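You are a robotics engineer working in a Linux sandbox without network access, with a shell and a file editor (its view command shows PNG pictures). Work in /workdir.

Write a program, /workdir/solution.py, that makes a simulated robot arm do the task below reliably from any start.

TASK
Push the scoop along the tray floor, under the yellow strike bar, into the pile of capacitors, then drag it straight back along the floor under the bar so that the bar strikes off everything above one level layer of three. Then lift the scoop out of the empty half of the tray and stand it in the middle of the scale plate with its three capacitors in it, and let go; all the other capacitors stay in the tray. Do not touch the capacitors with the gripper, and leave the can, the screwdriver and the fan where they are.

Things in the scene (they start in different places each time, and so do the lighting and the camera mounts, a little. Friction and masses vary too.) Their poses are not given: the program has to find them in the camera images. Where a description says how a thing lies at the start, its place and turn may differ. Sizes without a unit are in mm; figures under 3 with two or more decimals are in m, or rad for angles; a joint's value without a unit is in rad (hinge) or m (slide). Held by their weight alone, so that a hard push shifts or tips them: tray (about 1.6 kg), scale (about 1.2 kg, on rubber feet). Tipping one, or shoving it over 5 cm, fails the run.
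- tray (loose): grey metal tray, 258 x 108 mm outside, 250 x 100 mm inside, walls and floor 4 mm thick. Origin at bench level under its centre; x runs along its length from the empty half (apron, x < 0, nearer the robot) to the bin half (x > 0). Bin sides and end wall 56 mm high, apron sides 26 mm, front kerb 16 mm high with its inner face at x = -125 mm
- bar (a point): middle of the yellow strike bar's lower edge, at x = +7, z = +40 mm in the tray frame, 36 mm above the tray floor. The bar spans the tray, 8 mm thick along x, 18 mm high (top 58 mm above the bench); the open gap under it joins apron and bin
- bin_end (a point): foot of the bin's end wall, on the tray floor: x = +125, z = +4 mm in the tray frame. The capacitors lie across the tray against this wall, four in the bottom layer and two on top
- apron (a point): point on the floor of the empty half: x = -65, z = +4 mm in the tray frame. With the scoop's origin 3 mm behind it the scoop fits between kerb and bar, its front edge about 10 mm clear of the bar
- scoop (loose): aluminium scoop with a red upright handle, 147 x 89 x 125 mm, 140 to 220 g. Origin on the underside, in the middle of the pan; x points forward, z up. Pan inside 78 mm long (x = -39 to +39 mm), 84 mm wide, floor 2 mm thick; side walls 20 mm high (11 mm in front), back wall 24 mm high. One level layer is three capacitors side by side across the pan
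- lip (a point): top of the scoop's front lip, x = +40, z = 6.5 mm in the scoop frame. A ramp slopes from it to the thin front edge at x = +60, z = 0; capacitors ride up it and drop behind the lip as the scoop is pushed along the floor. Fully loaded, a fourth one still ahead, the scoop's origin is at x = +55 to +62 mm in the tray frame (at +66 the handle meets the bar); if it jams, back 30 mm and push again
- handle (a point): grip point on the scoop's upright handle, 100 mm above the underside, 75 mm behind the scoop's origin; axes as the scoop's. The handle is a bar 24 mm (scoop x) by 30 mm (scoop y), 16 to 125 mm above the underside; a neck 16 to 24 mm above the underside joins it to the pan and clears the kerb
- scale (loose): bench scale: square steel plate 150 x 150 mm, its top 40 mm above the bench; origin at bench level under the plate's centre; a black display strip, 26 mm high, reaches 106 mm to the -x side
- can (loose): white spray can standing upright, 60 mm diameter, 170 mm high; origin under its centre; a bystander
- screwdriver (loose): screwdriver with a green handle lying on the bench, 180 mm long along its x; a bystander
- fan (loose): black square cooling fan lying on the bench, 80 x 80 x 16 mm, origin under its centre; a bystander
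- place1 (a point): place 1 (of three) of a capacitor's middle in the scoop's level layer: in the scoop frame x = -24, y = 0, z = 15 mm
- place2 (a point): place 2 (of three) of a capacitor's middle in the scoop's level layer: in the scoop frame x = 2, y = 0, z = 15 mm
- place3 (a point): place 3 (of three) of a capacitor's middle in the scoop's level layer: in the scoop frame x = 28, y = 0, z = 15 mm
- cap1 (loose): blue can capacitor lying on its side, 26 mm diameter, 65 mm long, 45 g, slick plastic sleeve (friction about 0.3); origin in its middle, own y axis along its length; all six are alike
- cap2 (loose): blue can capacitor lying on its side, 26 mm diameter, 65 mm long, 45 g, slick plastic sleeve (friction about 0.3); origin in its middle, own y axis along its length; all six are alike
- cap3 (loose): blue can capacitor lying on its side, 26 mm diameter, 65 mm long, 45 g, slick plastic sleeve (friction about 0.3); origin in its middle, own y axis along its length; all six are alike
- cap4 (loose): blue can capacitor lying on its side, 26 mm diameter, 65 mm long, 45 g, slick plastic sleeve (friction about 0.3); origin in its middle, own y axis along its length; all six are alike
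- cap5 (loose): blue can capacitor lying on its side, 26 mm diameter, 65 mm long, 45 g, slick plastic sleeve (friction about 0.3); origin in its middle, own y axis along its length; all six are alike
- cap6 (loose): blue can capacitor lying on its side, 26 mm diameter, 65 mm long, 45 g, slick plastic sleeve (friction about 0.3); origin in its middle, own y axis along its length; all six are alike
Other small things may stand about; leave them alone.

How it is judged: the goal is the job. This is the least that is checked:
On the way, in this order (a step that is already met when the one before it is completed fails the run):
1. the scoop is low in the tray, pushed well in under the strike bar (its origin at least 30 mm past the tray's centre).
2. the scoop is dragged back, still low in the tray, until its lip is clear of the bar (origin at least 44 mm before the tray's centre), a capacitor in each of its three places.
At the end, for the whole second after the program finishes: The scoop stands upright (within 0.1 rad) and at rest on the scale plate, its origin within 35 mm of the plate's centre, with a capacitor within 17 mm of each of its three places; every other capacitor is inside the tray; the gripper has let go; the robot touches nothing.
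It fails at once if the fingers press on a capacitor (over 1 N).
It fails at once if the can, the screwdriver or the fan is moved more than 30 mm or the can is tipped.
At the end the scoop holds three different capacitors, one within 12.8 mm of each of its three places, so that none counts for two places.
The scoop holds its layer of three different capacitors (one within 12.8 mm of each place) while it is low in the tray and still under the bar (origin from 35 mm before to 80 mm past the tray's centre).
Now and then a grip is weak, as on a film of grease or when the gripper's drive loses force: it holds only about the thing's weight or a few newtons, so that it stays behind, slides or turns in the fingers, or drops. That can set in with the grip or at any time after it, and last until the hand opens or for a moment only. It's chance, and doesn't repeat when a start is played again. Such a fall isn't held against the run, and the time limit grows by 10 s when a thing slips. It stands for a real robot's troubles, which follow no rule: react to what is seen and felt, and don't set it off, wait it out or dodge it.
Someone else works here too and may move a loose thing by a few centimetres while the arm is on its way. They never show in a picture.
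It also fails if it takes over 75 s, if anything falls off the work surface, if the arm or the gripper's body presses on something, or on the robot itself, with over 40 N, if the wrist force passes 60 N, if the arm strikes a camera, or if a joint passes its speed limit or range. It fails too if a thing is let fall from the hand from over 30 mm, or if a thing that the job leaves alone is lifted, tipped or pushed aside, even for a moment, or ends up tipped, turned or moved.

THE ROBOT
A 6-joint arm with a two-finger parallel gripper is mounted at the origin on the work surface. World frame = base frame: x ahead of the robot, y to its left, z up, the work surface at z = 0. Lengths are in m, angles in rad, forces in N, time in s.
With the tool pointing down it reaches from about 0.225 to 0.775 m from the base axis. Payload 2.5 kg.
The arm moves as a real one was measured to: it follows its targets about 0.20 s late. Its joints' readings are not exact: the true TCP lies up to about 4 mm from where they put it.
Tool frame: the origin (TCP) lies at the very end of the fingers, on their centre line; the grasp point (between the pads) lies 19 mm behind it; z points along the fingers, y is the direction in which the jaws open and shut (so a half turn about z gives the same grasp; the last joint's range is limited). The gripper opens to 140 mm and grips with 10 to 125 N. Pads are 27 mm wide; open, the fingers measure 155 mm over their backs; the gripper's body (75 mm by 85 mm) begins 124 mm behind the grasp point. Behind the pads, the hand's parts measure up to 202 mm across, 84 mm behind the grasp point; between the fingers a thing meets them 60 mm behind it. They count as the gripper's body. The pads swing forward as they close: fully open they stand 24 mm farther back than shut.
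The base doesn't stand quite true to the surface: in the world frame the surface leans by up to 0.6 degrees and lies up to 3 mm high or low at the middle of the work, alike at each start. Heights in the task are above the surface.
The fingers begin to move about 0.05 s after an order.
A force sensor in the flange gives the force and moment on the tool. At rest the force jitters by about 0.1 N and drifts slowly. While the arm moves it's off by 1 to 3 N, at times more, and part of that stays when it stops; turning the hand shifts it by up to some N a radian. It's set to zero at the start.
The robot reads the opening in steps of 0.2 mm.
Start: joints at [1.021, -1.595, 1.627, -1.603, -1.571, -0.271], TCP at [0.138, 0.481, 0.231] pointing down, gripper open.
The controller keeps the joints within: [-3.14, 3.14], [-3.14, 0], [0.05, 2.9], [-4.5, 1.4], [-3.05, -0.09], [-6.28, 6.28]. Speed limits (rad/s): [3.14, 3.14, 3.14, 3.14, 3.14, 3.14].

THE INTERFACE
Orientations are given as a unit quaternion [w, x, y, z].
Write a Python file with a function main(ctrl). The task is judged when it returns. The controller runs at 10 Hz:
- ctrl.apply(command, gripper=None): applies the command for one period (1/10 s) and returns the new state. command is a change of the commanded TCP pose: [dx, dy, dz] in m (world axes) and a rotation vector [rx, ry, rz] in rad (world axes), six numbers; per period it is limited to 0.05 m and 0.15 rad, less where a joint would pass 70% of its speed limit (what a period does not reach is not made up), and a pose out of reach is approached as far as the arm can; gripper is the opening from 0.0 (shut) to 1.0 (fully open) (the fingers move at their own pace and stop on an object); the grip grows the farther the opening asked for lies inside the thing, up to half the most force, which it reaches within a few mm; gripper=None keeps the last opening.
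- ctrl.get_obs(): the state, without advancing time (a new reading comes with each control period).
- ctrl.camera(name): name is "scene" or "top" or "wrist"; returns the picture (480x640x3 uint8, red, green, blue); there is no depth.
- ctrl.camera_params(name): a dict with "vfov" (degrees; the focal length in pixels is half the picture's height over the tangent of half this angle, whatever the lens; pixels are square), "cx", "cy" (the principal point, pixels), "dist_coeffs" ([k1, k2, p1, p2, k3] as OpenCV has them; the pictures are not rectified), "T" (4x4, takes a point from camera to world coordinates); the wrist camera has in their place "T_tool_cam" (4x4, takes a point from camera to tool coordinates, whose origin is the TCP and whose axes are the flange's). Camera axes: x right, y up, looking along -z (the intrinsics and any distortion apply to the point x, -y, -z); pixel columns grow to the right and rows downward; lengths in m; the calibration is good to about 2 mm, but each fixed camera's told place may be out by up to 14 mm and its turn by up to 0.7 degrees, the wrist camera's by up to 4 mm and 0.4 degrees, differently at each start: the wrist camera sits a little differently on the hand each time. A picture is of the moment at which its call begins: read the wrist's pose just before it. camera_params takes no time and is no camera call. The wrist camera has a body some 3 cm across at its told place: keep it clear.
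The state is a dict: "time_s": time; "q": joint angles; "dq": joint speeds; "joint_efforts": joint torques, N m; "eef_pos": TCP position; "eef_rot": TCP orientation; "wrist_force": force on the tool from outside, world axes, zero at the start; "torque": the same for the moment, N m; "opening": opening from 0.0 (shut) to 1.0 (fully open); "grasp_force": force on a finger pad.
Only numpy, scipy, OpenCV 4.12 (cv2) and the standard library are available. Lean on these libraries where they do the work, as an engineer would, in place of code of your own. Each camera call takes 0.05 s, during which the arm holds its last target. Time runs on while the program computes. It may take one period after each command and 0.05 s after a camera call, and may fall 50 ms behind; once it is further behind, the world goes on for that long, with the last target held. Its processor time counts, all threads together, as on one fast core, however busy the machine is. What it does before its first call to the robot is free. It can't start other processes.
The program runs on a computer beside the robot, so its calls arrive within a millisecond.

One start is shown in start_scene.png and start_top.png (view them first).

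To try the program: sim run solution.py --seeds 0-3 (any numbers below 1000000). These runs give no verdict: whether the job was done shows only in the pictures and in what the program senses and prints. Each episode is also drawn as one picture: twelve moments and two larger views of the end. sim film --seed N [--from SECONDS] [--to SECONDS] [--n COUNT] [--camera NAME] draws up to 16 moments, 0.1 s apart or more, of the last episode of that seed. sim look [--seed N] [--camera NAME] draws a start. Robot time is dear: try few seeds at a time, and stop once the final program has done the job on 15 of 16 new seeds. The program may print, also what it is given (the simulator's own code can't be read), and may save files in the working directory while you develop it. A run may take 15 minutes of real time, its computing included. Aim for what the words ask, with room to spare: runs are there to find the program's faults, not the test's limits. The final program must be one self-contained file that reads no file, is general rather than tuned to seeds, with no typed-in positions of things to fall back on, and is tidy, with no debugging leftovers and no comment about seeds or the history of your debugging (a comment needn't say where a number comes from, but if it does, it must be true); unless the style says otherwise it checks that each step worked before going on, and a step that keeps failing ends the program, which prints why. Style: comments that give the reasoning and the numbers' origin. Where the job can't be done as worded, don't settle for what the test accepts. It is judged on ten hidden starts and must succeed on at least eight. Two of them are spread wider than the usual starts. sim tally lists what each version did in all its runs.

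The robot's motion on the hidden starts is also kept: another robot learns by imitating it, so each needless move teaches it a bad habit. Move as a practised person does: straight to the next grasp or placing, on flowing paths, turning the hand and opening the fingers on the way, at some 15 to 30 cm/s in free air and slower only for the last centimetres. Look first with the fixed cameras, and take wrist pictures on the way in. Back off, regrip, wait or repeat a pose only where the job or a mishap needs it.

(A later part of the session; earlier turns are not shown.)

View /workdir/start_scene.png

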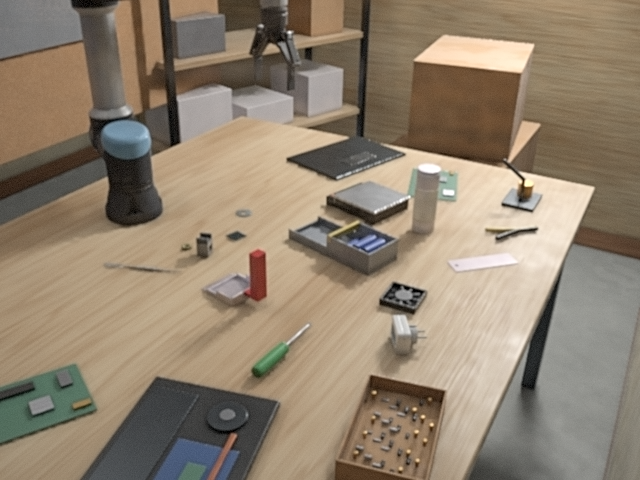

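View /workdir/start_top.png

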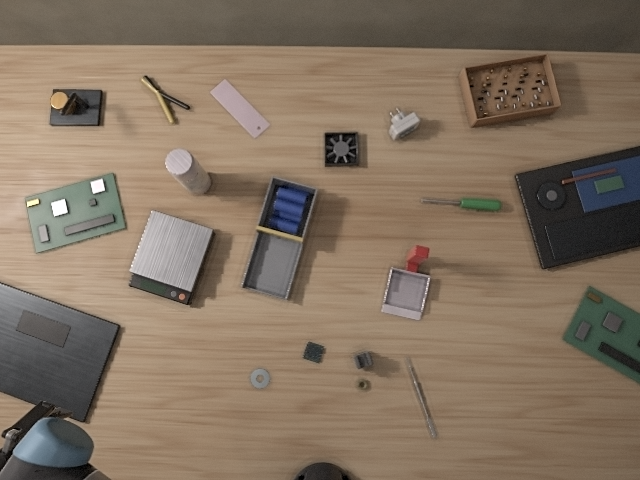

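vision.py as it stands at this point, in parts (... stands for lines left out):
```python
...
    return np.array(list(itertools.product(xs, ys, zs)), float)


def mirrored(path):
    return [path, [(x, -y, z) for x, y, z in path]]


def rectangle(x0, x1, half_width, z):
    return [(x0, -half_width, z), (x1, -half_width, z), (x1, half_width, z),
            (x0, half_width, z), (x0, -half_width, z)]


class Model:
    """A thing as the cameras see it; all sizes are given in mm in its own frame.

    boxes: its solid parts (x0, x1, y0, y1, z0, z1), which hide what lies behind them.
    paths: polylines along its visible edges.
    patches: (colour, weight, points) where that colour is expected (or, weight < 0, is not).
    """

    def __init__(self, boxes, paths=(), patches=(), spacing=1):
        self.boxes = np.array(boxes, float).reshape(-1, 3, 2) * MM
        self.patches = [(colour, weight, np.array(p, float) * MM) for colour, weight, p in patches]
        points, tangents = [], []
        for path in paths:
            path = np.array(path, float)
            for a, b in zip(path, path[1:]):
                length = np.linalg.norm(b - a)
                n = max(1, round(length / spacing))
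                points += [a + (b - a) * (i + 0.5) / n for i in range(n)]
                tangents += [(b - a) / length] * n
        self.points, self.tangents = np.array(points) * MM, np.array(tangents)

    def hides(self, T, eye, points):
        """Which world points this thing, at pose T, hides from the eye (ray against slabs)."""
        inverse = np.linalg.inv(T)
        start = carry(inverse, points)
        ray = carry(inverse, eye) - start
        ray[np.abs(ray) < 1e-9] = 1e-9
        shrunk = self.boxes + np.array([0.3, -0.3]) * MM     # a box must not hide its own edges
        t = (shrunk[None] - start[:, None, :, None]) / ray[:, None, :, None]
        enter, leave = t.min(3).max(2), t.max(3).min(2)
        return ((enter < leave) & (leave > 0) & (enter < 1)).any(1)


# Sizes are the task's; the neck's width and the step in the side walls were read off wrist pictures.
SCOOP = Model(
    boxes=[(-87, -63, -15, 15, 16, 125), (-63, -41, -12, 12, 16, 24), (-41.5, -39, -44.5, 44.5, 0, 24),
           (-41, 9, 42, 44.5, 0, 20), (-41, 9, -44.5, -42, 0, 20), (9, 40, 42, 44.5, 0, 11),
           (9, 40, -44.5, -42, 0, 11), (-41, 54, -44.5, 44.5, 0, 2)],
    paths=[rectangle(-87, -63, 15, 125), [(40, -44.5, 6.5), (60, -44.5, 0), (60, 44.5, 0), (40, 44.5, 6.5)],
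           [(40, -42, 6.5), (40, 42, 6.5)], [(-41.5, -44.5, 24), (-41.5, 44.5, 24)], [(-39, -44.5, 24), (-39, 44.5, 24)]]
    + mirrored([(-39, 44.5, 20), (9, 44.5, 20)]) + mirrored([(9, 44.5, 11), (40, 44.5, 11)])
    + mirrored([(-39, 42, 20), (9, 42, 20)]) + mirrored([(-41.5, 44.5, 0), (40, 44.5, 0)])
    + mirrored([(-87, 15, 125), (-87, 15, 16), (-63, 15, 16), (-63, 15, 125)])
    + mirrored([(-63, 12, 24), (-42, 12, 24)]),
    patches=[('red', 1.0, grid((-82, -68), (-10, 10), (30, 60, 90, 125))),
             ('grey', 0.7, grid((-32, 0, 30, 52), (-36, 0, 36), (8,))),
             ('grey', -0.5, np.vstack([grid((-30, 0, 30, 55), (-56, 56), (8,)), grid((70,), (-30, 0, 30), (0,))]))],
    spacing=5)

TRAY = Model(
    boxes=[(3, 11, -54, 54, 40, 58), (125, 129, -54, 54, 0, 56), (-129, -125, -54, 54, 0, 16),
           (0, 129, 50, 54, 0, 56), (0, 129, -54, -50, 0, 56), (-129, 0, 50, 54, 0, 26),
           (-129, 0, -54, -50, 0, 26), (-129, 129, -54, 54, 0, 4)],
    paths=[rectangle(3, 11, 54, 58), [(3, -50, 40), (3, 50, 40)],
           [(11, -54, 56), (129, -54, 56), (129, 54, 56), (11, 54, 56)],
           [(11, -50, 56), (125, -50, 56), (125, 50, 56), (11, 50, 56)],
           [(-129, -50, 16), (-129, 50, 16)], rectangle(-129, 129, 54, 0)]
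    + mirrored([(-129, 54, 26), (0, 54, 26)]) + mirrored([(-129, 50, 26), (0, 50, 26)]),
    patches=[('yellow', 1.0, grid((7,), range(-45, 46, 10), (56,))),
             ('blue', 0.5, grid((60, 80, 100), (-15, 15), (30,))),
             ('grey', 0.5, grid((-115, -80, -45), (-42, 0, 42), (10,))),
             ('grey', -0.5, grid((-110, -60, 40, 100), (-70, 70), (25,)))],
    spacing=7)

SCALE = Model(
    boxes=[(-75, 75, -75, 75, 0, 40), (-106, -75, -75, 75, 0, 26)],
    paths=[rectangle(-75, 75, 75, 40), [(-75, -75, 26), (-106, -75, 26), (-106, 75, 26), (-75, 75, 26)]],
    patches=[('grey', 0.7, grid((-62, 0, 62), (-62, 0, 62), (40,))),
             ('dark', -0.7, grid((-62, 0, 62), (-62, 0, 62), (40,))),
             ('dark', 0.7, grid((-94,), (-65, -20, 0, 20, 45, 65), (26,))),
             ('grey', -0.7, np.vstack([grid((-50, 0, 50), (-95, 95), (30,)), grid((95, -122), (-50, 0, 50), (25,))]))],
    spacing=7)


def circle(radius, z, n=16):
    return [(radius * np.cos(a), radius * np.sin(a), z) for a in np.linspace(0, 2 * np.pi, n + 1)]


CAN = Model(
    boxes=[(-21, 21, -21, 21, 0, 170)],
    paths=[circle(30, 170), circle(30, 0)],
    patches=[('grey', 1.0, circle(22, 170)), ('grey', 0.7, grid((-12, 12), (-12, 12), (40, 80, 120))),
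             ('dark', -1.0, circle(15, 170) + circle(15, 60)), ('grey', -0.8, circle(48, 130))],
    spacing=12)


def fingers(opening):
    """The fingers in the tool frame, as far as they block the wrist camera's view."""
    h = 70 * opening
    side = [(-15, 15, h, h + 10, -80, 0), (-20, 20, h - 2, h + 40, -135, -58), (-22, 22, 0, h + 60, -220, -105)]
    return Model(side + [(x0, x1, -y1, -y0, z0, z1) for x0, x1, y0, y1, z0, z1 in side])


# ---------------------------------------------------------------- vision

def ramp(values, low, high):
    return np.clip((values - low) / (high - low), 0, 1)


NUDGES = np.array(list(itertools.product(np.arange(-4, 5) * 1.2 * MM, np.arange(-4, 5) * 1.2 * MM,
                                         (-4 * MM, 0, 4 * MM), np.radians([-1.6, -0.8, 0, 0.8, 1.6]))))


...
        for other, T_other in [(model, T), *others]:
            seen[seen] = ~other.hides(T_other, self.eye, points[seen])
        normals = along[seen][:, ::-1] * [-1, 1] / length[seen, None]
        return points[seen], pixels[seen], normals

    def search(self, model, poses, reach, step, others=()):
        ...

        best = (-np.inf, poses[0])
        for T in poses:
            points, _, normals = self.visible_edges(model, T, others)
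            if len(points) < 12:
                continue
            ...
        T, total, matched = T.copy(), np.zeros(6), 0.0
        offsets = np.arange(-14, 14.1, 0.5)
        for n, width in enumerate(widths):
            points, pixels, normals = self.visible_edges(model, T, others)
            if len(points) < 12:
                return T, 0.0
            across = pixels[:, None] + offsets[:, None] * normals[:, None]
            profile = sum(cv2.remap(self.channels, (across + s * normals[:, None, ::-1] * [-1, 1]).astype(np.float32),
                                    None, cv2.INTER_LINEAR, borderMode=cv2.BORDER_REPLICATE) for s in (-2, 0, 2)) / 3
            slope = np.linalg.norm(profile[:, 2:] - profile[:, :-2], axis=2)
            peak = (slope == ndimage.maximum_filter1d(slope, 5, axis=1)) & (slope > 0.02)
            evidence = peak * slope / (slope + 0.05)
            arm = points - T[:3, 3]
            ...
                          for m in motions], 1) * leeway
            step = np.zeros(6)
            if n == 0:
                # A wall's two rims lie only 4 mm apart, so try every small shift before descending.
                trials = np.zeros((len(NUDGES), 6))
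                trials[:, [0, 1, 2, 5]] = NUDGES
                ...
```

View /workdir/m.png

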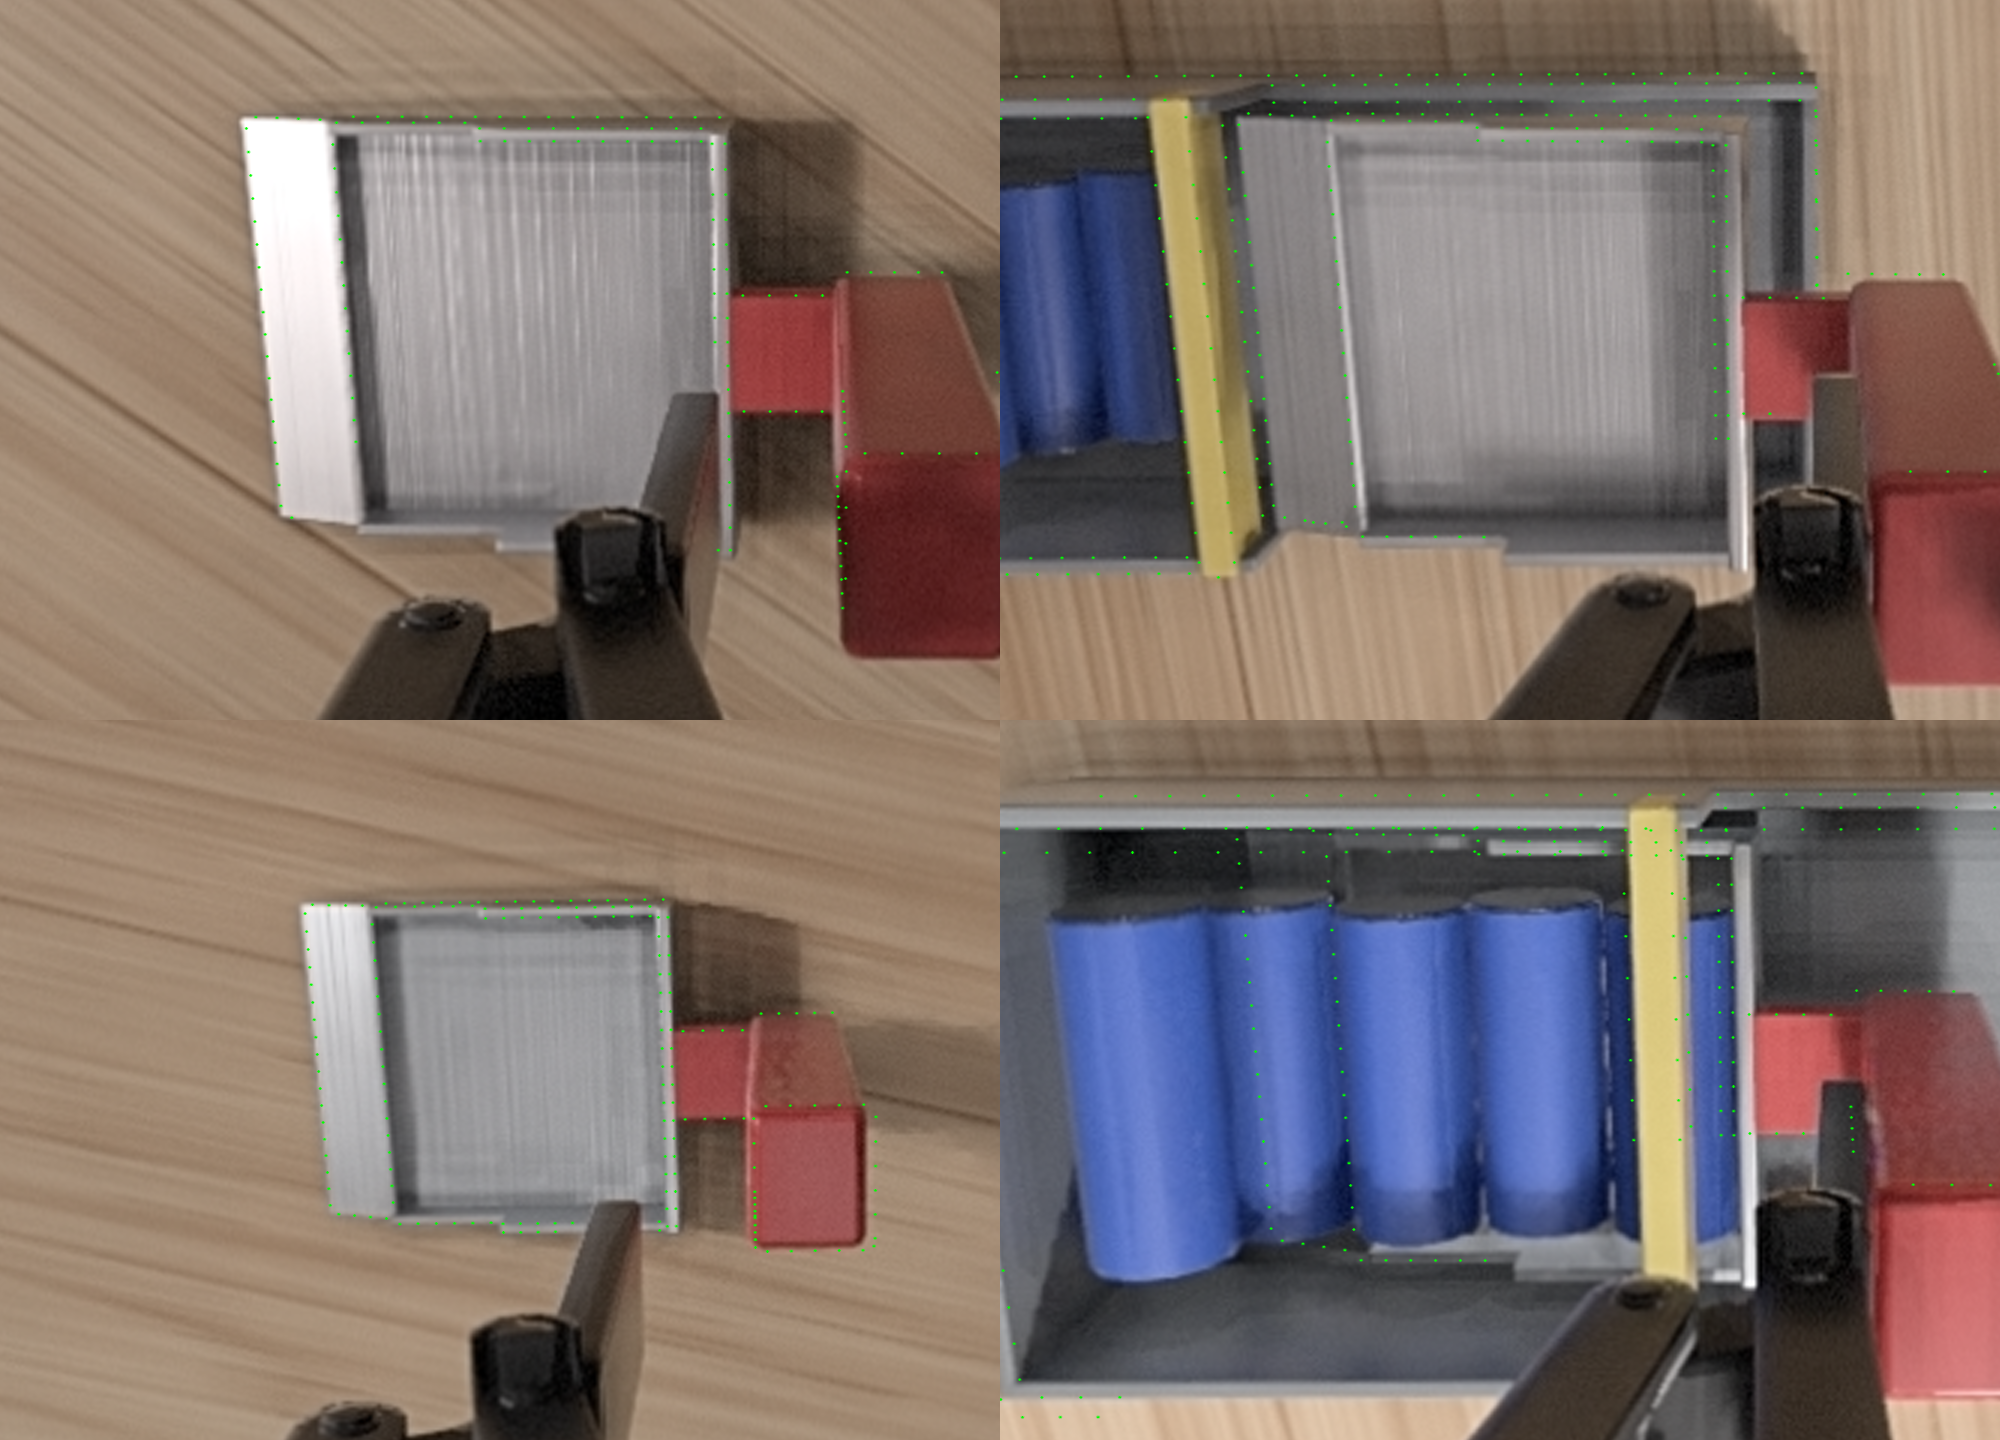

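```bash
cd /workdir; python3 - <<'E'
s=open('vision.py').read()
a=s.index("def mirrored("); b=s.index("def fingers(")
s=s[:a]+'''def mirrored(path):
    return [path, [(x, -y, z) for x, y, z in reversed(path)]]


def rectangle(x0, x1, half_width, z):
    return [(x0, -half_width, z), (x1, -half_width, z), (x1, half_width, z),
            (x0, half_width, z), (x0, -half_width, z)]


def circle(radius, z, n=16):
    return [(radius * np.cos(a), radius * np.sin(a), z) for a in np.linspace(0, 2 * np.pi, n + 1)]


# ---------------------------------------------------------------- the things

# What an edge looks like when crossed from the left of its path to the right (seen from above):
# gains on a rise, and on a fall, of (lightness, redness, warmth). The sign keeps an edge from
# being taken for its parallel neighbour: a wall's two rims lie only 2.5 to 4 mm apart.
CUES = {'any': ((1, 1, 1), (1, 1, 1)),
        'red': ((0, 1, 0), (0, 1, 0)),
        'to wood': ((0, 0, 2), (0, 0, 0)),
        'to shade': ((0, 0, 0), (1, 0, 0)),
        'to wood or shade': ((0, 0, 1.5), (1, 0, 0)),
        'from yellow': ((0, 0, 0), (0, 0, 1))}


class Model:
    """A thing as the cameras see it; all sizes are given in mm in its own frame.

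    boxes: its solid parts (x0, x1, y0, y1, z0, z1), which hide what lies behind them.
    edges: for each cue, the polylines along which it shows; sampled every `spacing`.
    patches: (colour, weight, points) where that colour is expected (or, weight < 0, is not).
    """

    def __init__(self, boxes, edges=None, patches=(), spacing=5):
        self.boxes = np.array(boxes, float).reshape(-1, 3, 2) * MM
        self.patches = [(colour, weight, np.array(p, float) * MM) for colour, weight, p in patches]
        points, tangents, cues = [], [], []
        for cue, paths in (edges or {}).items():
            for a, b in (np.array(pair, float) for path in paths for pair in zip(path, path[1:])):
                length = np.linalg.norm(b - a)
                n = max(1, round(length / spacing))
                points += [a + (b - a) * (i + 0.5) / n for i in range(n)]
                tangents += [(b - a) / length] * n
                cues += [CUES[cue]] * n
        self.points, self.tangents, self.cues = np.array(points) * MM, np.array(tangents), np.float32(cues)

    def hides(self, T, eye, points):
        """Which world points this thing, at pose T, hides from the eye (rays against slabs)."""
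        inverse = np.linalg.inv(T)
        start = carry(inverse, points)
        ray = carry(inverse, eye) - start
        ray[np.abs(ray) < 1e-9] = 1e-9
        shrunk = self.boxes + np.array([0.3, -0.3]) * MM     # a box must not hide its own edges
        low, high = ((shrunk[:, :, k].T[:, :, None] - start.T[:, None]) / ray.T[:, None] for k in (0, 1))
        enter, leave = np.minimum(low, high).max(0), np.maximum(low, high).min(0)
        return ((enter < leave) & (leave > 0) & (enter < 1)).any(0)


# Sizes are the task's, but for details it leaves out (the neck's width, where the side walls
# step down, the fingers' links), which were read off wrist pictures.
SCOOP = Model(
    boxes=[(-87, -63, -15, 15, 16, 125), (-63, -41, -12, 12, 16, 24), (-41.5, -39, -44.5, 44.5, 0, 24),
           (-41, 9, 42, 44.5, 0, 20), (-41, 9, -44.5, -42, 0, 20), (9, 40, 42, 44.5, 0, 11),
           (9, 40, -44.5, -42, 0, 11), (-41, 54, -44.5, 44.5, 0, 2)],
    edges={'red': [rectangle(-87, -63, 15, 125)] + mirrored([(-63, 12, 24), (-42, 12, 24)])
           + mirrored([(-87, 15, 125), (-87, 15, 16), (-63, 15, 16), (-63, 15, 125)]),
           'to wood or shade': [[(40, -44.5, 6.5), (60, -44.5, 0), (60, 44.5, 0), (40, 44.5, 6.5)],
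                                [(-41.5, 44.5, 24), (-41.5, -44.5, 24)]]
           + mirrored([(9, 44.5, 20), (-39, 44.5, 20)]) + mirrored([(40, 44.5, 11), (9, 44.5, 11)]),
           'to shade': [[(-39, -42, 24), (-39, 42, 24)], [(39, 42, 6.5), (39, -42, 6.5)]]},
    patches=[('red', 1.0, grid((-82, -68), (-10, 10), (30, 60, 90, 125))),
             ('grey', 0.7, grid((-32, 0, 30, 52), (-36, 0, 36), (8,))),
             ('grey', -0.5, np.vstack([grid((-30, 0, 30, 55), (-56, 56), (8,)), grid((70,), (-30, 0, 30), (0,))]))])

TRAY = Model(
    boxes=[(3, 11, -54, 54, 40, 58), (125, 129, -54, 54, 0, 56), (-129, -125, -54, 54, 0, 16),
           (0, 129, 50, 54, 0, 56), (0, 129, -54, -50, 0, 56), (-129, 0, 50, 54, 0, 26),
           (-129, 0, -54, -50, 0, 26), (-129, 129, -54, 54, 0, 4)],
    edges={'from yellow': [rectangle(3, 11, 54, 58), [(3, 50, 40), (3, -50, 40)], [(11, -50, 40), (11, 50, 40)]],
           'to wood': [[(11, -54, 56), (129, -54, 56), (129, 54, 56), (11, 54, 56)], [(-129, 50, 16), (-129, -50, 16)]]
           + mirrored([(0, 54, 26), (-129, 54, 26)]),
           'to shade': [[(11, 50, 56), (125, 50, 56), (125, -50, 56), (11, -50, 56)]]
           + mirrored([(-125, 50, 26), (0, 50, 26)])},
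    patches=[('yellow', 1.0, grid((7,), range(-45, 46, 10), (56,))),
             ('blue', 0.5, grid((60, 80, 100), (-15, 15), (30,))),
             ('grey', 0.5, grid((-115, -80, -45), (-42, 0, 42), (10,))),
             ('grey', -0.5, grid((-110, -60, 40, 100), (-70, 70), (25,)))])

SCALE = Model(
    boxes=[(-75, 75, -75, 75, 0, 40), (-106, -75, -75, 75, 0, 26)],
    edges={'any': [rectangle(-75, 75, 75, 40), [(-75, -75, 26), (-106, -75, 26), (-106, 75, 26), (-75, 75, 26)]]},
    patches=[('grey', 0.7, grid((-62, 0, 62), (-62, 0, 62), (40,))),
             ('dark', -0.7, grid((-62, 0, 62), (-62, 0, 62), (40,))),
             ('dark', 0.7, grid((-94,), (-65, -20, 0, 20, 45, 65), (26,))),
             ('grey', -0.7, np.vstack([grid((-50, 0, 50), (-95, 95), (30,)), grid((95, -122), (-50, 0, 50), (25,))]))])

CAN = Model(
    boxes=[(-21, 21, -21, 21, 0, 170)],
    edges={'any': [circle(30, 170), circle(30, 0)]},
    patches=[('grey', 1.0, circle(22, 170)), ('grey', 0.7, grid((-12, 12), (-12, 12), (40, 80, 120))),
             ('dark', -1.0, circle(15, 170) + circle(15, 60)), ('grey', -0.8, circle(48, 130))],
    spacing=12)


'''+s[b:]
s=s.replace("side = [(-15, 15, h, h + 10, -80, 0), (-20, 20, h - 2, h + 40, -135, -58), (-22, 22, 0, h + 60, -220, -105)]",
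"side = [(-14, 14, h, h + 8, -80, 0), (-18, 18, h - 2, h + 16, -140, -72), (-18, 18, h, h + 45, -200, -92)]")
s=s.replace("return points[seen], pixels[seen], normals","return points[seen], pixels[seen], normals, model.cues[seen]")
s=s.replace("points, _, normals = self","points, _, normals, _ = self").replace("points, pixels, normals = self","points, pixels, normals, cues = self")
s=s.replace("""            slope = np.linalg.norm(profile[:, 2:] - profile[:, :-2], axis=2)
""","""            change = profile[:, 2:] - profile[:, :-2]
            slope = np.linalg.norm(change * np.where(change > 0, cues[:, :1], cues[:, 1:]), axis=2)
""")
s=s.replace("# A wall's two rims lie only 4 mm apart, so try every small shift before descending.","# Try every small shift first, so that the descent starts in the right valley.")
s=s.replace("np.arange(-4, 5) * 1.2 * MM","np.arange(-4, 5) * 1.5 * MM").replace("[-1.6, -0.8, 0, 0.8, 1.6]","[-2, -1, 0, 1, 2]")
open('vision.py','w').write(s)
E
sed -i 's/_,px,_=/_,px,_,_=/' dbg.py
OMP_NUM_THREADS=1 python3 t3.py | grep -v inf | cut -c1-150
```

View /workdir/m.png

```text
6 0.6 scoop [367.  227.2   0.1] 124.0 s1.76 m1.00 n18 25ms
6 1.0 scoop [370.6 227.4  -0.1] 128.4 s1.83 m1.00 n38 23ms
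6 1.5 scoop [370.1 226.6  -0.6] 127.0 s2.66 m0.92 n91 24ms
6 1.9 scoop [369.9 226.1  -0.4] 126.7 s3.26 m0.69 n167 26ms
6 2.4 scoop [370.  225.5  -0.9] 126.9 s3.17 m0.71 n207 28ms
6 2.8 scoop [369.6 225.2  -1.1] 126.7 s3.13 m0.75 n178 27ms
6 3.3 scoop [369.6 225.1   0.9] 126.7 s3.18 m0.77 n149 26ms
6 3.7 scoop [369.9 224.7   2.1] 126.6 s3.20 m0.80 n147 26ms
6 4.0 scoop [370.1 224.6   2.8] 126.7 s3.18 m0.79 n147 27ms
6 4.4 scoop [369.8 224.7   1.9] 126.7 s3.20 m0.79 n148 26ms
6 4.9 scoop [370.3 224.4   2.8] 126.8 s3.15 m0.81 n157 25ms
6 5.3 scoop [370.5 224.4   2. ] 127.4 s3.10 m0.80 n157 26ms
6 5.7 scoop [370.6 224.3   2.1] 127.5 s3.13 m0.77 n160 34ms
6 6.0 G [  0.2 -75.5  69.3] -89.7 m0.83 13ms
6 6.4 G [  0.2 -75.6  69.3] -89.6 m0.88 13ms
6 6.7 G [  0.3 -75.6  69.4] -89.7 m0.85 12ms
6 6.9 G [  0.2 -75.6  69.5] -89.6 m0.89 12ms
6 7.3 G [  0.2 -75.6  69.7] -89.7 m0.88 | tray [553.1  -9.5  -0.4] -4.7 s1.64 m1.00 n41 rel [-202.3  218.2   11.9] 27ms
6 7.8 G [  0.1 -75.6  70. ] -89.6 m0.91 | tray [549.   -7.3   1.7] -4.3 s1.76 m0.94 n65 rel [-196.3  217.6   51.5] 30ms
6 8.2 G [  0.1 -75.6  70. ] -89.6 m0.88 | tray [553.5  -7.5   1.1] -4.0 s2.08 m0.95 n86 rel [-199.8  218.4   77.7] 32ms
6 8.9 G [  0.2 -75.5  69.8] -89.6 m0.82 | tray [553.4  -7.1   2. ] -4.2 s2.16 m0.92 n100 rel [-196.9  216.    78.2] 32ms
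6 9.3 G [  0.2 -75.5  69.5] -89.6 m0.88 | tray [553.4  -6.7   3.1] -4.3 s3.05 m0.91 n147 rel [-177.5  204.1   77.1] 38ms
6 9.8 G [  0.3 -74.9  68.7] -89.6 m0.87 | tray [562.4  -7.1   3. ] -4.2 s2.00 m0.81 n108 rel [-150.1  173.4   78.2] 35ms
6 10.2 G [  0.7 -74.4  67.8] -90.1 m0.82 | tray [553.5  -5.8   4.1] -3.8 s2.42 m0.87 n133 rel [-102.9  118.3   77.8] 36ms
6 10.7 G [  0.5 -74.5  68.4] -89.6 m0.83 | tray [552.7  -5.1   1.4] -3.5 s3.28 m0.72 n177 rel [-79.1  53.6  80. ] 40ms
6 11.1 G [  0.4 -75.3  70.3] -90.1 m0.73 | tray [554.   -6.    5.3] -3.7 s3.34 m0.87 n193 rel [-73.9   5.9  74.3] 44ms
6 11.6 G [  0.4 -75.3  70.2] -89.8 m0.72 | tray [553.7  -6.1   5.5] -3.7 s3.43 m0.89 n189 rel [-73.3  -7.2  74.2] 41ms
6 11.7 G [  0.5 -75.2  69.9] -89.8 m0.72 | tray [553.6  -6.    5.4] -3.6 s3.48 m0.89 n190 rel [-73.3  -7.6  74.5] 42ms
6 12.2 G [  0.6 -75.2  69.9] -89.8 m0.75 | tray [553.6  -6.    5.5] -3.8 s3.44 m0.90 n182 rel [-72.2  -6.3  65.2] 41ms
6 12.6 G [  0.5 -75.3  69.5] -89.9 m0.73 | tray [553.8  -5.9   4.6] -3.9 s3.43 m0.88 n182 rel [-69.   -0.4  32.5] 47ms
6 13.1 G [  0.4 -75.1  68.9] -89.5 m0.80 | tray [553.7  -6.1   4.5] -3.8 s3.35 m0.89 n187 rel [-67.4   3.8  12.5] 41ms
6 13.3 G [  0.4 -75.1  69. ] -89.5 m0.79 | tray [553.7  -6.1   4.3] -3.9 s3.37 m0.84 n187 rel [-67.1   3.9  11.6] 41ms
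6 13.8 G [  0.3 -75.1  69. ] -89.6 m0.79 | tray [553.8  -6.1   4.5] -3.8 s3.34 m0.91 n183 rel [-67.1   2.2   9.9] 39ms
6 15.7 G [  0.1 -75.3  68.2] -89.7 m0.75 | tray [552.8  -6.2   4.8] -3.9 s3.30 m0.89 n167 rel [-64.6   1.8   2.6] 42ms
6 16.2 G [  0.3 -74.7  68.3] -89.4 m0.80 | tray [553.   -6.2   4.7] -3.8 s3.31 m0.87 n168 rel [-66.3   1.7   3.4] 41ms
6 16.8 G [  0.2 -74.8  68.6] -89.4 m0.83 | tray [553.5  -6.1   4.4] -3.8 s3.33 m0.85 n170 rel [-59.    1.7   3.7] 43ms
6 17.3 G [  0.2 -74.8  69. ] -89.5 m0.79 | tray [553.   -6.3   4.6] -3.8 s3.28 m0.84 n183 rel [-34.4   1.9   3.1] 42ms
6 17.7 G [  0.  -74.9  74.8] -89.3 m0.69 | tray [553.   -6.4   4.7] -3.8 s3.24 m0.92 n192 rel [-21.7   2.3  -2.8] 43ms
6 18.2 G [  0.  -74.9  69.6] -89.4 m0.58 | tray [553.2  -6.4   4.6] -3.8 s3.32 m0.92 n196 rel [-9.8  2.4  2.6] 42ms
6 18.6 G [ -0.2 -74.9  69. ] -89.5 m0.64 | tray [553.1  -6.4   4.3] -3.8 s3.37 m0.93 n199 rel [2.4 2.6 3.6] 43ms
6 19.1 G [ -0.6 -74.9  75.8] -89.4 m0.71 | tray [553.6  -6.7   4.8] -3.8 s3.16 m0.89 n208 rel [13.9  3.3 -3.6] 45ms
6 19.5 G [ -0.3 -75.3  72.4] -88.8 m0.57 | tray [553.2  -6.7   4.3] -3.8 s3.08 m0.89 n241 rel [26.6  3.   0. ] 47ms
6 20.0 G [  0.1 -75.6  70.6] -88.9 m0.56 | tray [557.5  -7.1   4.3] -3.5 s3.09 m0.91 n245 rel [34.3  2.5  2. ] 46ms
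6 20.4 G [  0.1 -75.7  71. ] -89.0 m0.56 | tray [569.5  -8.    4.4] -3.3 s3.07 m0.91 n245 rel [34.4  2.5  1.6] 46ms
6 21.0 G [  0.1 -75.8  71.1] -89.1 m0.56 | tray [580.6  -8.7   4.4] -3.2 s3.03 m0.87 n245 rel [34.6  2.5  1.6] 46ms
6 21.4 G [ -0.3 -75.4  72.5] -89.0 m0.42 | tray [580.8  -8.8   4.4] -3.2 s3.06 m0.88 n246 rel [31.6  3.   0.1] 45ms
6 21.9 G [ -0.1 -75.6  68.3] -89.4 m0.55 | tray [582.2  -8.1  -3.1] -3.3 s3.10 m0.76 n228 rel [13.7  2.2 11.8] 44ms
6 22.3 G [  0.1 -75.4  67.6] -89.3 m0.66 | tray [580.5  -8.4   4.6] -3.2 s3.20 m0.91 n195 rel [-11.6   2.6   4.6] 43ms
6 22.8 G [ -0.2 -75.7  72.8] -89.9 m0.65 | tray [580.4  -8.3   5.2] -3.3 s3.31 m0.87 n176 rel [-41.6   3.   -1.3] 43ms
6 23.2 G [ -0.1 -75.2  68.2] -89.3 m0.62 | tray [580.7  -8.2   5.4] -3.3 s3.29 m0.89 n166 rel [-70.1   3.    2.8] 41ms
6 23.7 G [ -0.1 -75.5  68.7] -89.7 m0.67 | tray [574.6  -7.4   5.7] -2.7 s3.39 m0.87 n163 rel [-81.6   3.3   2.4] 40ms
6 24.1 G [ -0.1 -75.6  68.5] -89.7 m0.67 | tray [570.3  -6.6   4.8] -2.5 s3.44 m0.84 n164 rel [-82.2   3.3   3.5] 40ms
6 24.2 G [ -0.1 -75.5  68.1] -89.6 m0.65 | tray [570.1  -6.8   5.1] -2.5 s3.46 m0.90 n164 rel [-82.1   3.4   3.6] 39ms
6 24.6 G [  0.  -75.6  68.1] -89.7 m0.72 | tray [569.7  -6.8   5.4] -2.6 s3.50 m0.83 n181 rel [-81.9   3.1  10.3] 41ms
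6 25.1 G [ -0.  -75.5  69.2] -89.6 m0.74 | tray [570.1  -6.5   5.4] -2.3 s3.49 m0.87 n173 rel [-82.9   3.4  38.2] 42ms
6 25.5 G [ -0.2 -75.3  69.2] -89.5 m0.71 | tray [570.3  -6.4   5.7] -2.6 s3.33 m0.85 n183 rel [-83.4   3.   65.8] 42ms
6 25.9 G [ -0.3 -75.2  69.2] -89.5 m0.70 | tray [570.3  -6.3   5.9] -2.5 s3.31 m0.88 n186 rel [-83.5   3.3  71. ] 43ms
6 27.2 G [ -0.5 -75.2  69.6] -89.6 m0.70 | scale [ 398.8 -309.4   -0.5] 1.6 s2.24 m0.94 n52 rel [ 60.6 194.5  77.3] 30ms
6 27.7 G [ -0.5 -75.2  69.6] -89.5 m0.68 | scale [ 398.7 -309.1   -0. ] 1.8 s2.02 m0.89 n97 rel [ 37.2 120.6  76.8] 33ms
6 28.1 G [ -0.4 -75.1  69.3] -89.7 m0.75 | scale [ 398.3 -308.5    1.3] 1.5 s2.10 m0.88 n112 rel [14.8 52.9 75.9] 34ms
6 28.6 G [ -0.4 -75.1  69. ] -89.6 m0.65 | scale [ 398.2 -308.1    1.2] 1.3 s2.41 m0.90 n114 rel [-0.2  7.1 76.1] 35ms
6 29.0 G [ -0.5 -75.   69.2] -89.6 m0.65 | scale [ 398.1 -307.9    1.6] 1.4 s2.47 m0.87 n105 rel [-4.2 -5.2 75.5] 35ms
6 29.1 G [ -0.4 -75.   69.2] -89.8 m0.64 | scale [ 398.1 -308.1    1.6] 1.5 s2.49 m0.87 n103 rel [-4.2 -5.3 75.5] 36ms
6 29.5 G [  0.  -81.1  67.9] -89.8 m0.58 | scale [ 398.1 -307.9    1.4] 1.5 s2.53 m0.88 n104 rel [ 1.8 -6.1 69.7] 35ms
6 30.0 G [ -0.3 -74.9  68.5] -89.6 m0.67 | scale [ 398.  -308.     1.7] 1.5 s2.43 m0.89 n103 rel [-4.4 -5.6 54.9] 36ms
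6 31.8 G [  0.6 -75.1  67. ] -90.5 m0.65 | scale [ 398.1 -308.     1.1] 1.5 s2.53 m0.85 n98 rel [-4.1 -6.8 43.5] 36ms
7 2.4 scoop [ 404.4 -362.5    0.2] 104.2 s2.21 m1.00 n57 20ms
7 2.8 scoop [ 402.8 -361.4    2.5] 104.0 s3.14 m0.70 n206 31ms
7 3.3 scoop [ 402.2 -361.9    4. ] 104.3 s3.14 m0.86 n158 28ms
7 3.7 scoop [ 401.5 -361.7    2.3] 104.3 s3.13 m0.83 n150 25ms
7 4.0 scoop [ 401.7 -361.7    2.3] 104.4 s3.13 m0.87 n149 25ms
7 4.4 scoop [ 401.6 -361.7    2.4] 104.2 s3.14 m0.87 n150 25ms
7 4.9 scoop [ 401.6 -361.4    2.4] 104.4 s3.05 m0.79 n159 28ms
7 5.3 scoop [ 401.6 -361.3    2.1] 104.4 s3.03 m0.75 n157 27ms
7 5.7 scoop [ 401.6 -361.4    2.3] 104.3 s3.03 m0.72 n159 30ms
7 6.0 G [  1.  -75.4  66.8] -90.0 m0.79 12ms
7 6.4 G [  0.9 -75.4  66.8] -89.9 m0.83 13ms
7 6.7 G [  0.9 -75.4  67. ] -89.9 m0.81 12ms
7 6.9 G [  1.  -75.3  66.8] -89.9 m0.83 12ms
7 9.8 G [  0.5 -76.   67.9] -89.9 m0.79 | tray [488.6  35.8   0.6] -8.7 s1.98 m0.97 n63 rel [ -25.5 -232.4   81.9] 31ms
7 10.2 G [  0.5 -75.6  67.3] -90.1 m0.82 | tray [488.   37.1   1. ] -8.6 s3.18 m0.86 n145 rel [ -29.3 -141.2   82. ] 41ms
7 10.7 G [  0.7 -75.2  66.3] -89.9 m0.91 | tray [492.8  36.6   1.5] -8.9 s2.80 m0.83 n126 rel [-48.3 -67.8  82.1] 37ms
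7 11.1 G [ -5.7 -75.6  68.1] -90.0 m0.73 | tray [491.9  35.7   0.8] -7.3 s3.36 m0.73 n176 rel [-65.5 -11.8  80.9] 39ms
7 11.6 G [  0.6 -75.8  67.9] -90.3 m0.80 | tray [493.2  36.5   2. ] -8.8 s3.42 m0.63 n191 rel [-71.5  -8.3  80. ] 41ms
7 11.7 G [  0.5 -75.6  67.2] -89.9 m0.85 | tray [493.2  36.4   2. ] -8.7 s3.45 m0.66 n191 rel [-71.9  -7.8  80.6] 43ms
7 12.2 G [ -5.7 -75.6  67.5] -90.2 m0.73 | tray [492.7  36.5   1.6] -8.8 s3.43 m0.79 n189 rel [-70.8  -0.3  71.5] 41ms
7 12.6 G [  0.6 -75.7  68.2] -90.1 m0.80 | tray [492.7  36.7   0.5] -8.7 s3.38 m0.76 n183 rel [-69.1  -1.7  37.8] 41ms
7 13.1 G [ -5.8 -75.4  67.4] -90.1 m0.79 | tray [491.6  36.6   0.7] -8.8 s3.42 m0.83 n184 rel [-67.5   7.9  17.8] 40ms
7 13.3 G [ -5.7 -75.4  67.5] -90.2 m0.80 | tray [491.5  36.6   1.2] -8.8 s3.45 m0.76 n180 rel [-67.3   7.9  16.3] 39ms
7 13.8 G [ -5.6 -75.5  68. ] -90.0 m0.76 | tray [491.5  36.6   1. ] -8.8 s3.44 m0.82 n176 rel [-67.2   5.8  14.4] 39ms
7 16.3 G [  0.5 -75.9  65.8] -89.7 m0.76 | tray [491.7  36.2   1.7] -8.9 s3.41 m0.75 n165 rel [-65.8  -0.7   4. ] 39ms
7 16.8 G [  0.5 -75.5  66.6] -89.6 m0.79 | tray [491.8  36.2   1.7] -9.0 s3.42 m0.73 n165 rel [-67.1  -0.9   3.9] 39ms
7 17.4 G [ -5.7 -75.5  67.5] -89.9 m0.71 | tray [491.9  36.2   1.9] -8.9 s3.42 m0.76 n170 rel [-59.4   5.3   3.1] 38ms
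7 17.9 G [  0.2 -75.4  67.6] -89.6 m0.75 | tray [492.5  36.    1.4] -8.9 s3.37 m0.83 n179 rel [-36.1  -0.5   3.7] 41ms
7 18.3 G [  0.1 -75.7  72.8] -89.2 m0.62 | tray [492.6  35.9   1.3] -8.8 s3.33 m0.86 n188 rel [-23.3  -0.3  -1.5] 42ms
7 18.8 G [  0.8 -75.7  65.5] -89.4 m0.73 | tray [492.7  35.8   0.7] -8.9 s3.43 m0.88 n193 rel [-11.5  -0.9   6.4] 42ms
7 19.2 G [ -1.6 -75.6  71.1] -89.6 m0.74 | tray [492.6  35.8   0.3] -8.9 s3.35 m0.80 n194 rel [0.7 1.5 1.3] 41ms
7 19.7 G [ -1.1 -75.5  70.2] -89.7 m0.68 | tray [492.7  35.5   1. ] -8.8 s3.20 m0.90 n200 rel [12.4  1.3  1.5] 43ms
7 20.1 G [ -0.  -75.9  67.5] -89.6 m0.69 | tray [492.4  35.3   1.3] -8.8 s3.10 m0.89 n234 rel [25.2  0.5  4. ] 46ms
7 20.6 G [ -0.4 -76.1  66.7] -89.6 m0.67 | tray [495.2  34.9   0.5] -8.8 s3.01 m0.86 n244 rel [33.8  0.7  5.2] 44ms
7 21.0 G [ -0.6 -76.1  66.8] -89.3 m0.67 | tray [507.1  33.2   0.9] -8.8 s3.10 m0.85 n242 rel [33.8  0.8  4.8] 44ms
7 21.6 G [ -0.4 -76.1  66.5] -89.5 m0.68 | tray [518.2  31.3   1.1] -8.8 s3.03 m0.85 n242 rel [33.7  0.7  5. ] 43ms
7 22.0 G [ -0.5 -76.1  72.3] -89.8 m0.58 | tray [518.3  31.3   1.2] -8.8 s2.98 m0.87 n242 rel [31.3  0.7 -0.9] 45ms
7 22.5 G [ -0.6 -76.2  67.6] -89.7 m0.63 | tray [518.3  31.5   1.4] -8.8 s2.98 m0.79 n202 rel [14.7  0.7  3.6] 44ms
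7 22.9 G [ -4.  -76.3  74.2] -90.2 m0.61 | tray [518.2  31.7   1.3] -8.8 s3.33 m0.89 n190 rel [-11.9   3.9  -3.1] 42ms
7 23.4 G [ -0.4 -76.   67.2] -89.9 m0.72 | tray [518.6  32.1   1.6] -8.9 s3.33 m0.82 n175 rel [-42.9  -0.    3.5] 40ms
7 23.8 G [ -0.3 -76.   66.9] -89.7 m0.67 | tray [518.9  32.1   2. ] -8.9 s3.33 m0.85 n163 rel [-70.9  -0.2   3.2] 39ms
7 24.3 G [ -0.1 -76.3  66.5] -89.9 m0.68 | tray [511.9  34.1   0.6] -8.5 s3.36 m0.77 n164 rel [-81.1  -0.7   5.7] 39ms
7 24.7 G [ -0.1 -76.3  66.3] -89.8 m0.69 | tray [507.5  33.9   2.9] -8.9 s3.33 m0.76 n164 rel [-81.8  -0.4   3.5] 38ms
7 24.8 G [ -0.1 -76.3  66.3] -89.9 m0.66 | tray [509.   33.9   1.7] -8.7 s3.33 m0.88 n164 rel [-83.3  -0.4   4.7] 39ms
7 25.2 G [ -0.2 -76.3  66.1] -90.0 m0.73 | tray [507.3  33.8   2.9] -8.9 s3.38 m0.81 n168 rel [-82.   -0.2  10.6] 39ms
7 25.7 G [ -0.3 -76.2  66.9] -90.1 m0.69 | tray [508.7  34.3   2.5] -8.6 s3.42 m0.85 n170 rel [-83.9  -0.4  39.1] 39ms
7 27.4 G [ -0.3 -76.2  66.9] -90.2 m0.69 | scale [538.  314.9   0.6] -9.4 s2.25 m1.00 n13 rel [ -56.9 -241.1   74.7] 25ms
7 27.8 G [ -0.5 -76.1  67.5] -90.1 m0.72 | scale [539.4 315.4  -0.2] -10.5 s2.33 m1.00 n29 rel [ -41.3 -186.2   74.9] 31ms
7 28.3 G [ -0.5 -76.2  67.3] -89.9 m0.69 | scale [538.9 314.3  -0.4] -10.0 s2.25 m0.97 n37 rel [ -28.2 -120.1   75.5] 29ms
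7 28.7 G [ -0.4 -76.2  67.1] -90.0 m0.69 | scale [543.1 295.4  -1.2] -17.7 s1.77 m0.45 n65 rel [-16.7 -46.1  76.3] 34ms
7 29.2 G [ -0.5 -76.2  67.6] -90.0 m0.72 | scale [539.4 313.6  -1.9] -10.1 s2.00 m0.99 n95 rel [ -7.1 -20.7  76.3] 32ms
7 29.6 G [ -0.4 -76.2  67.5] -89.9 m0.67 | scale [539.4 313.5  -1.7] -10.1 s2.29 m0.96 n101 rel [-4.8 -9.8 76.1] 36ms
7 29.7 G [ -0.4 -76.2  67.4] -90.0 m0.69 | scale [539.4 313.4  -1.7] -9.9 s2.23 m0.96 n101 rel [-4.8 -9.7 76.2] 33ms
7 30.1 G [ -0.4 -76.2  67.3] -90.0 m0.67 | scale [539.3 313.3  -1.6] -10.0 s2.22 m0.98 n101 rel [-4.7 -9.5 69. ] 34ms
7 30.6 G [ -0.2 -76.1  67. ] -89.9 m0.71 | scale [539.5 313.3  -1.7] -9.8 s2.11 m0.95 n101 rel [-5.1 -9.6 55.5] 34ms
```

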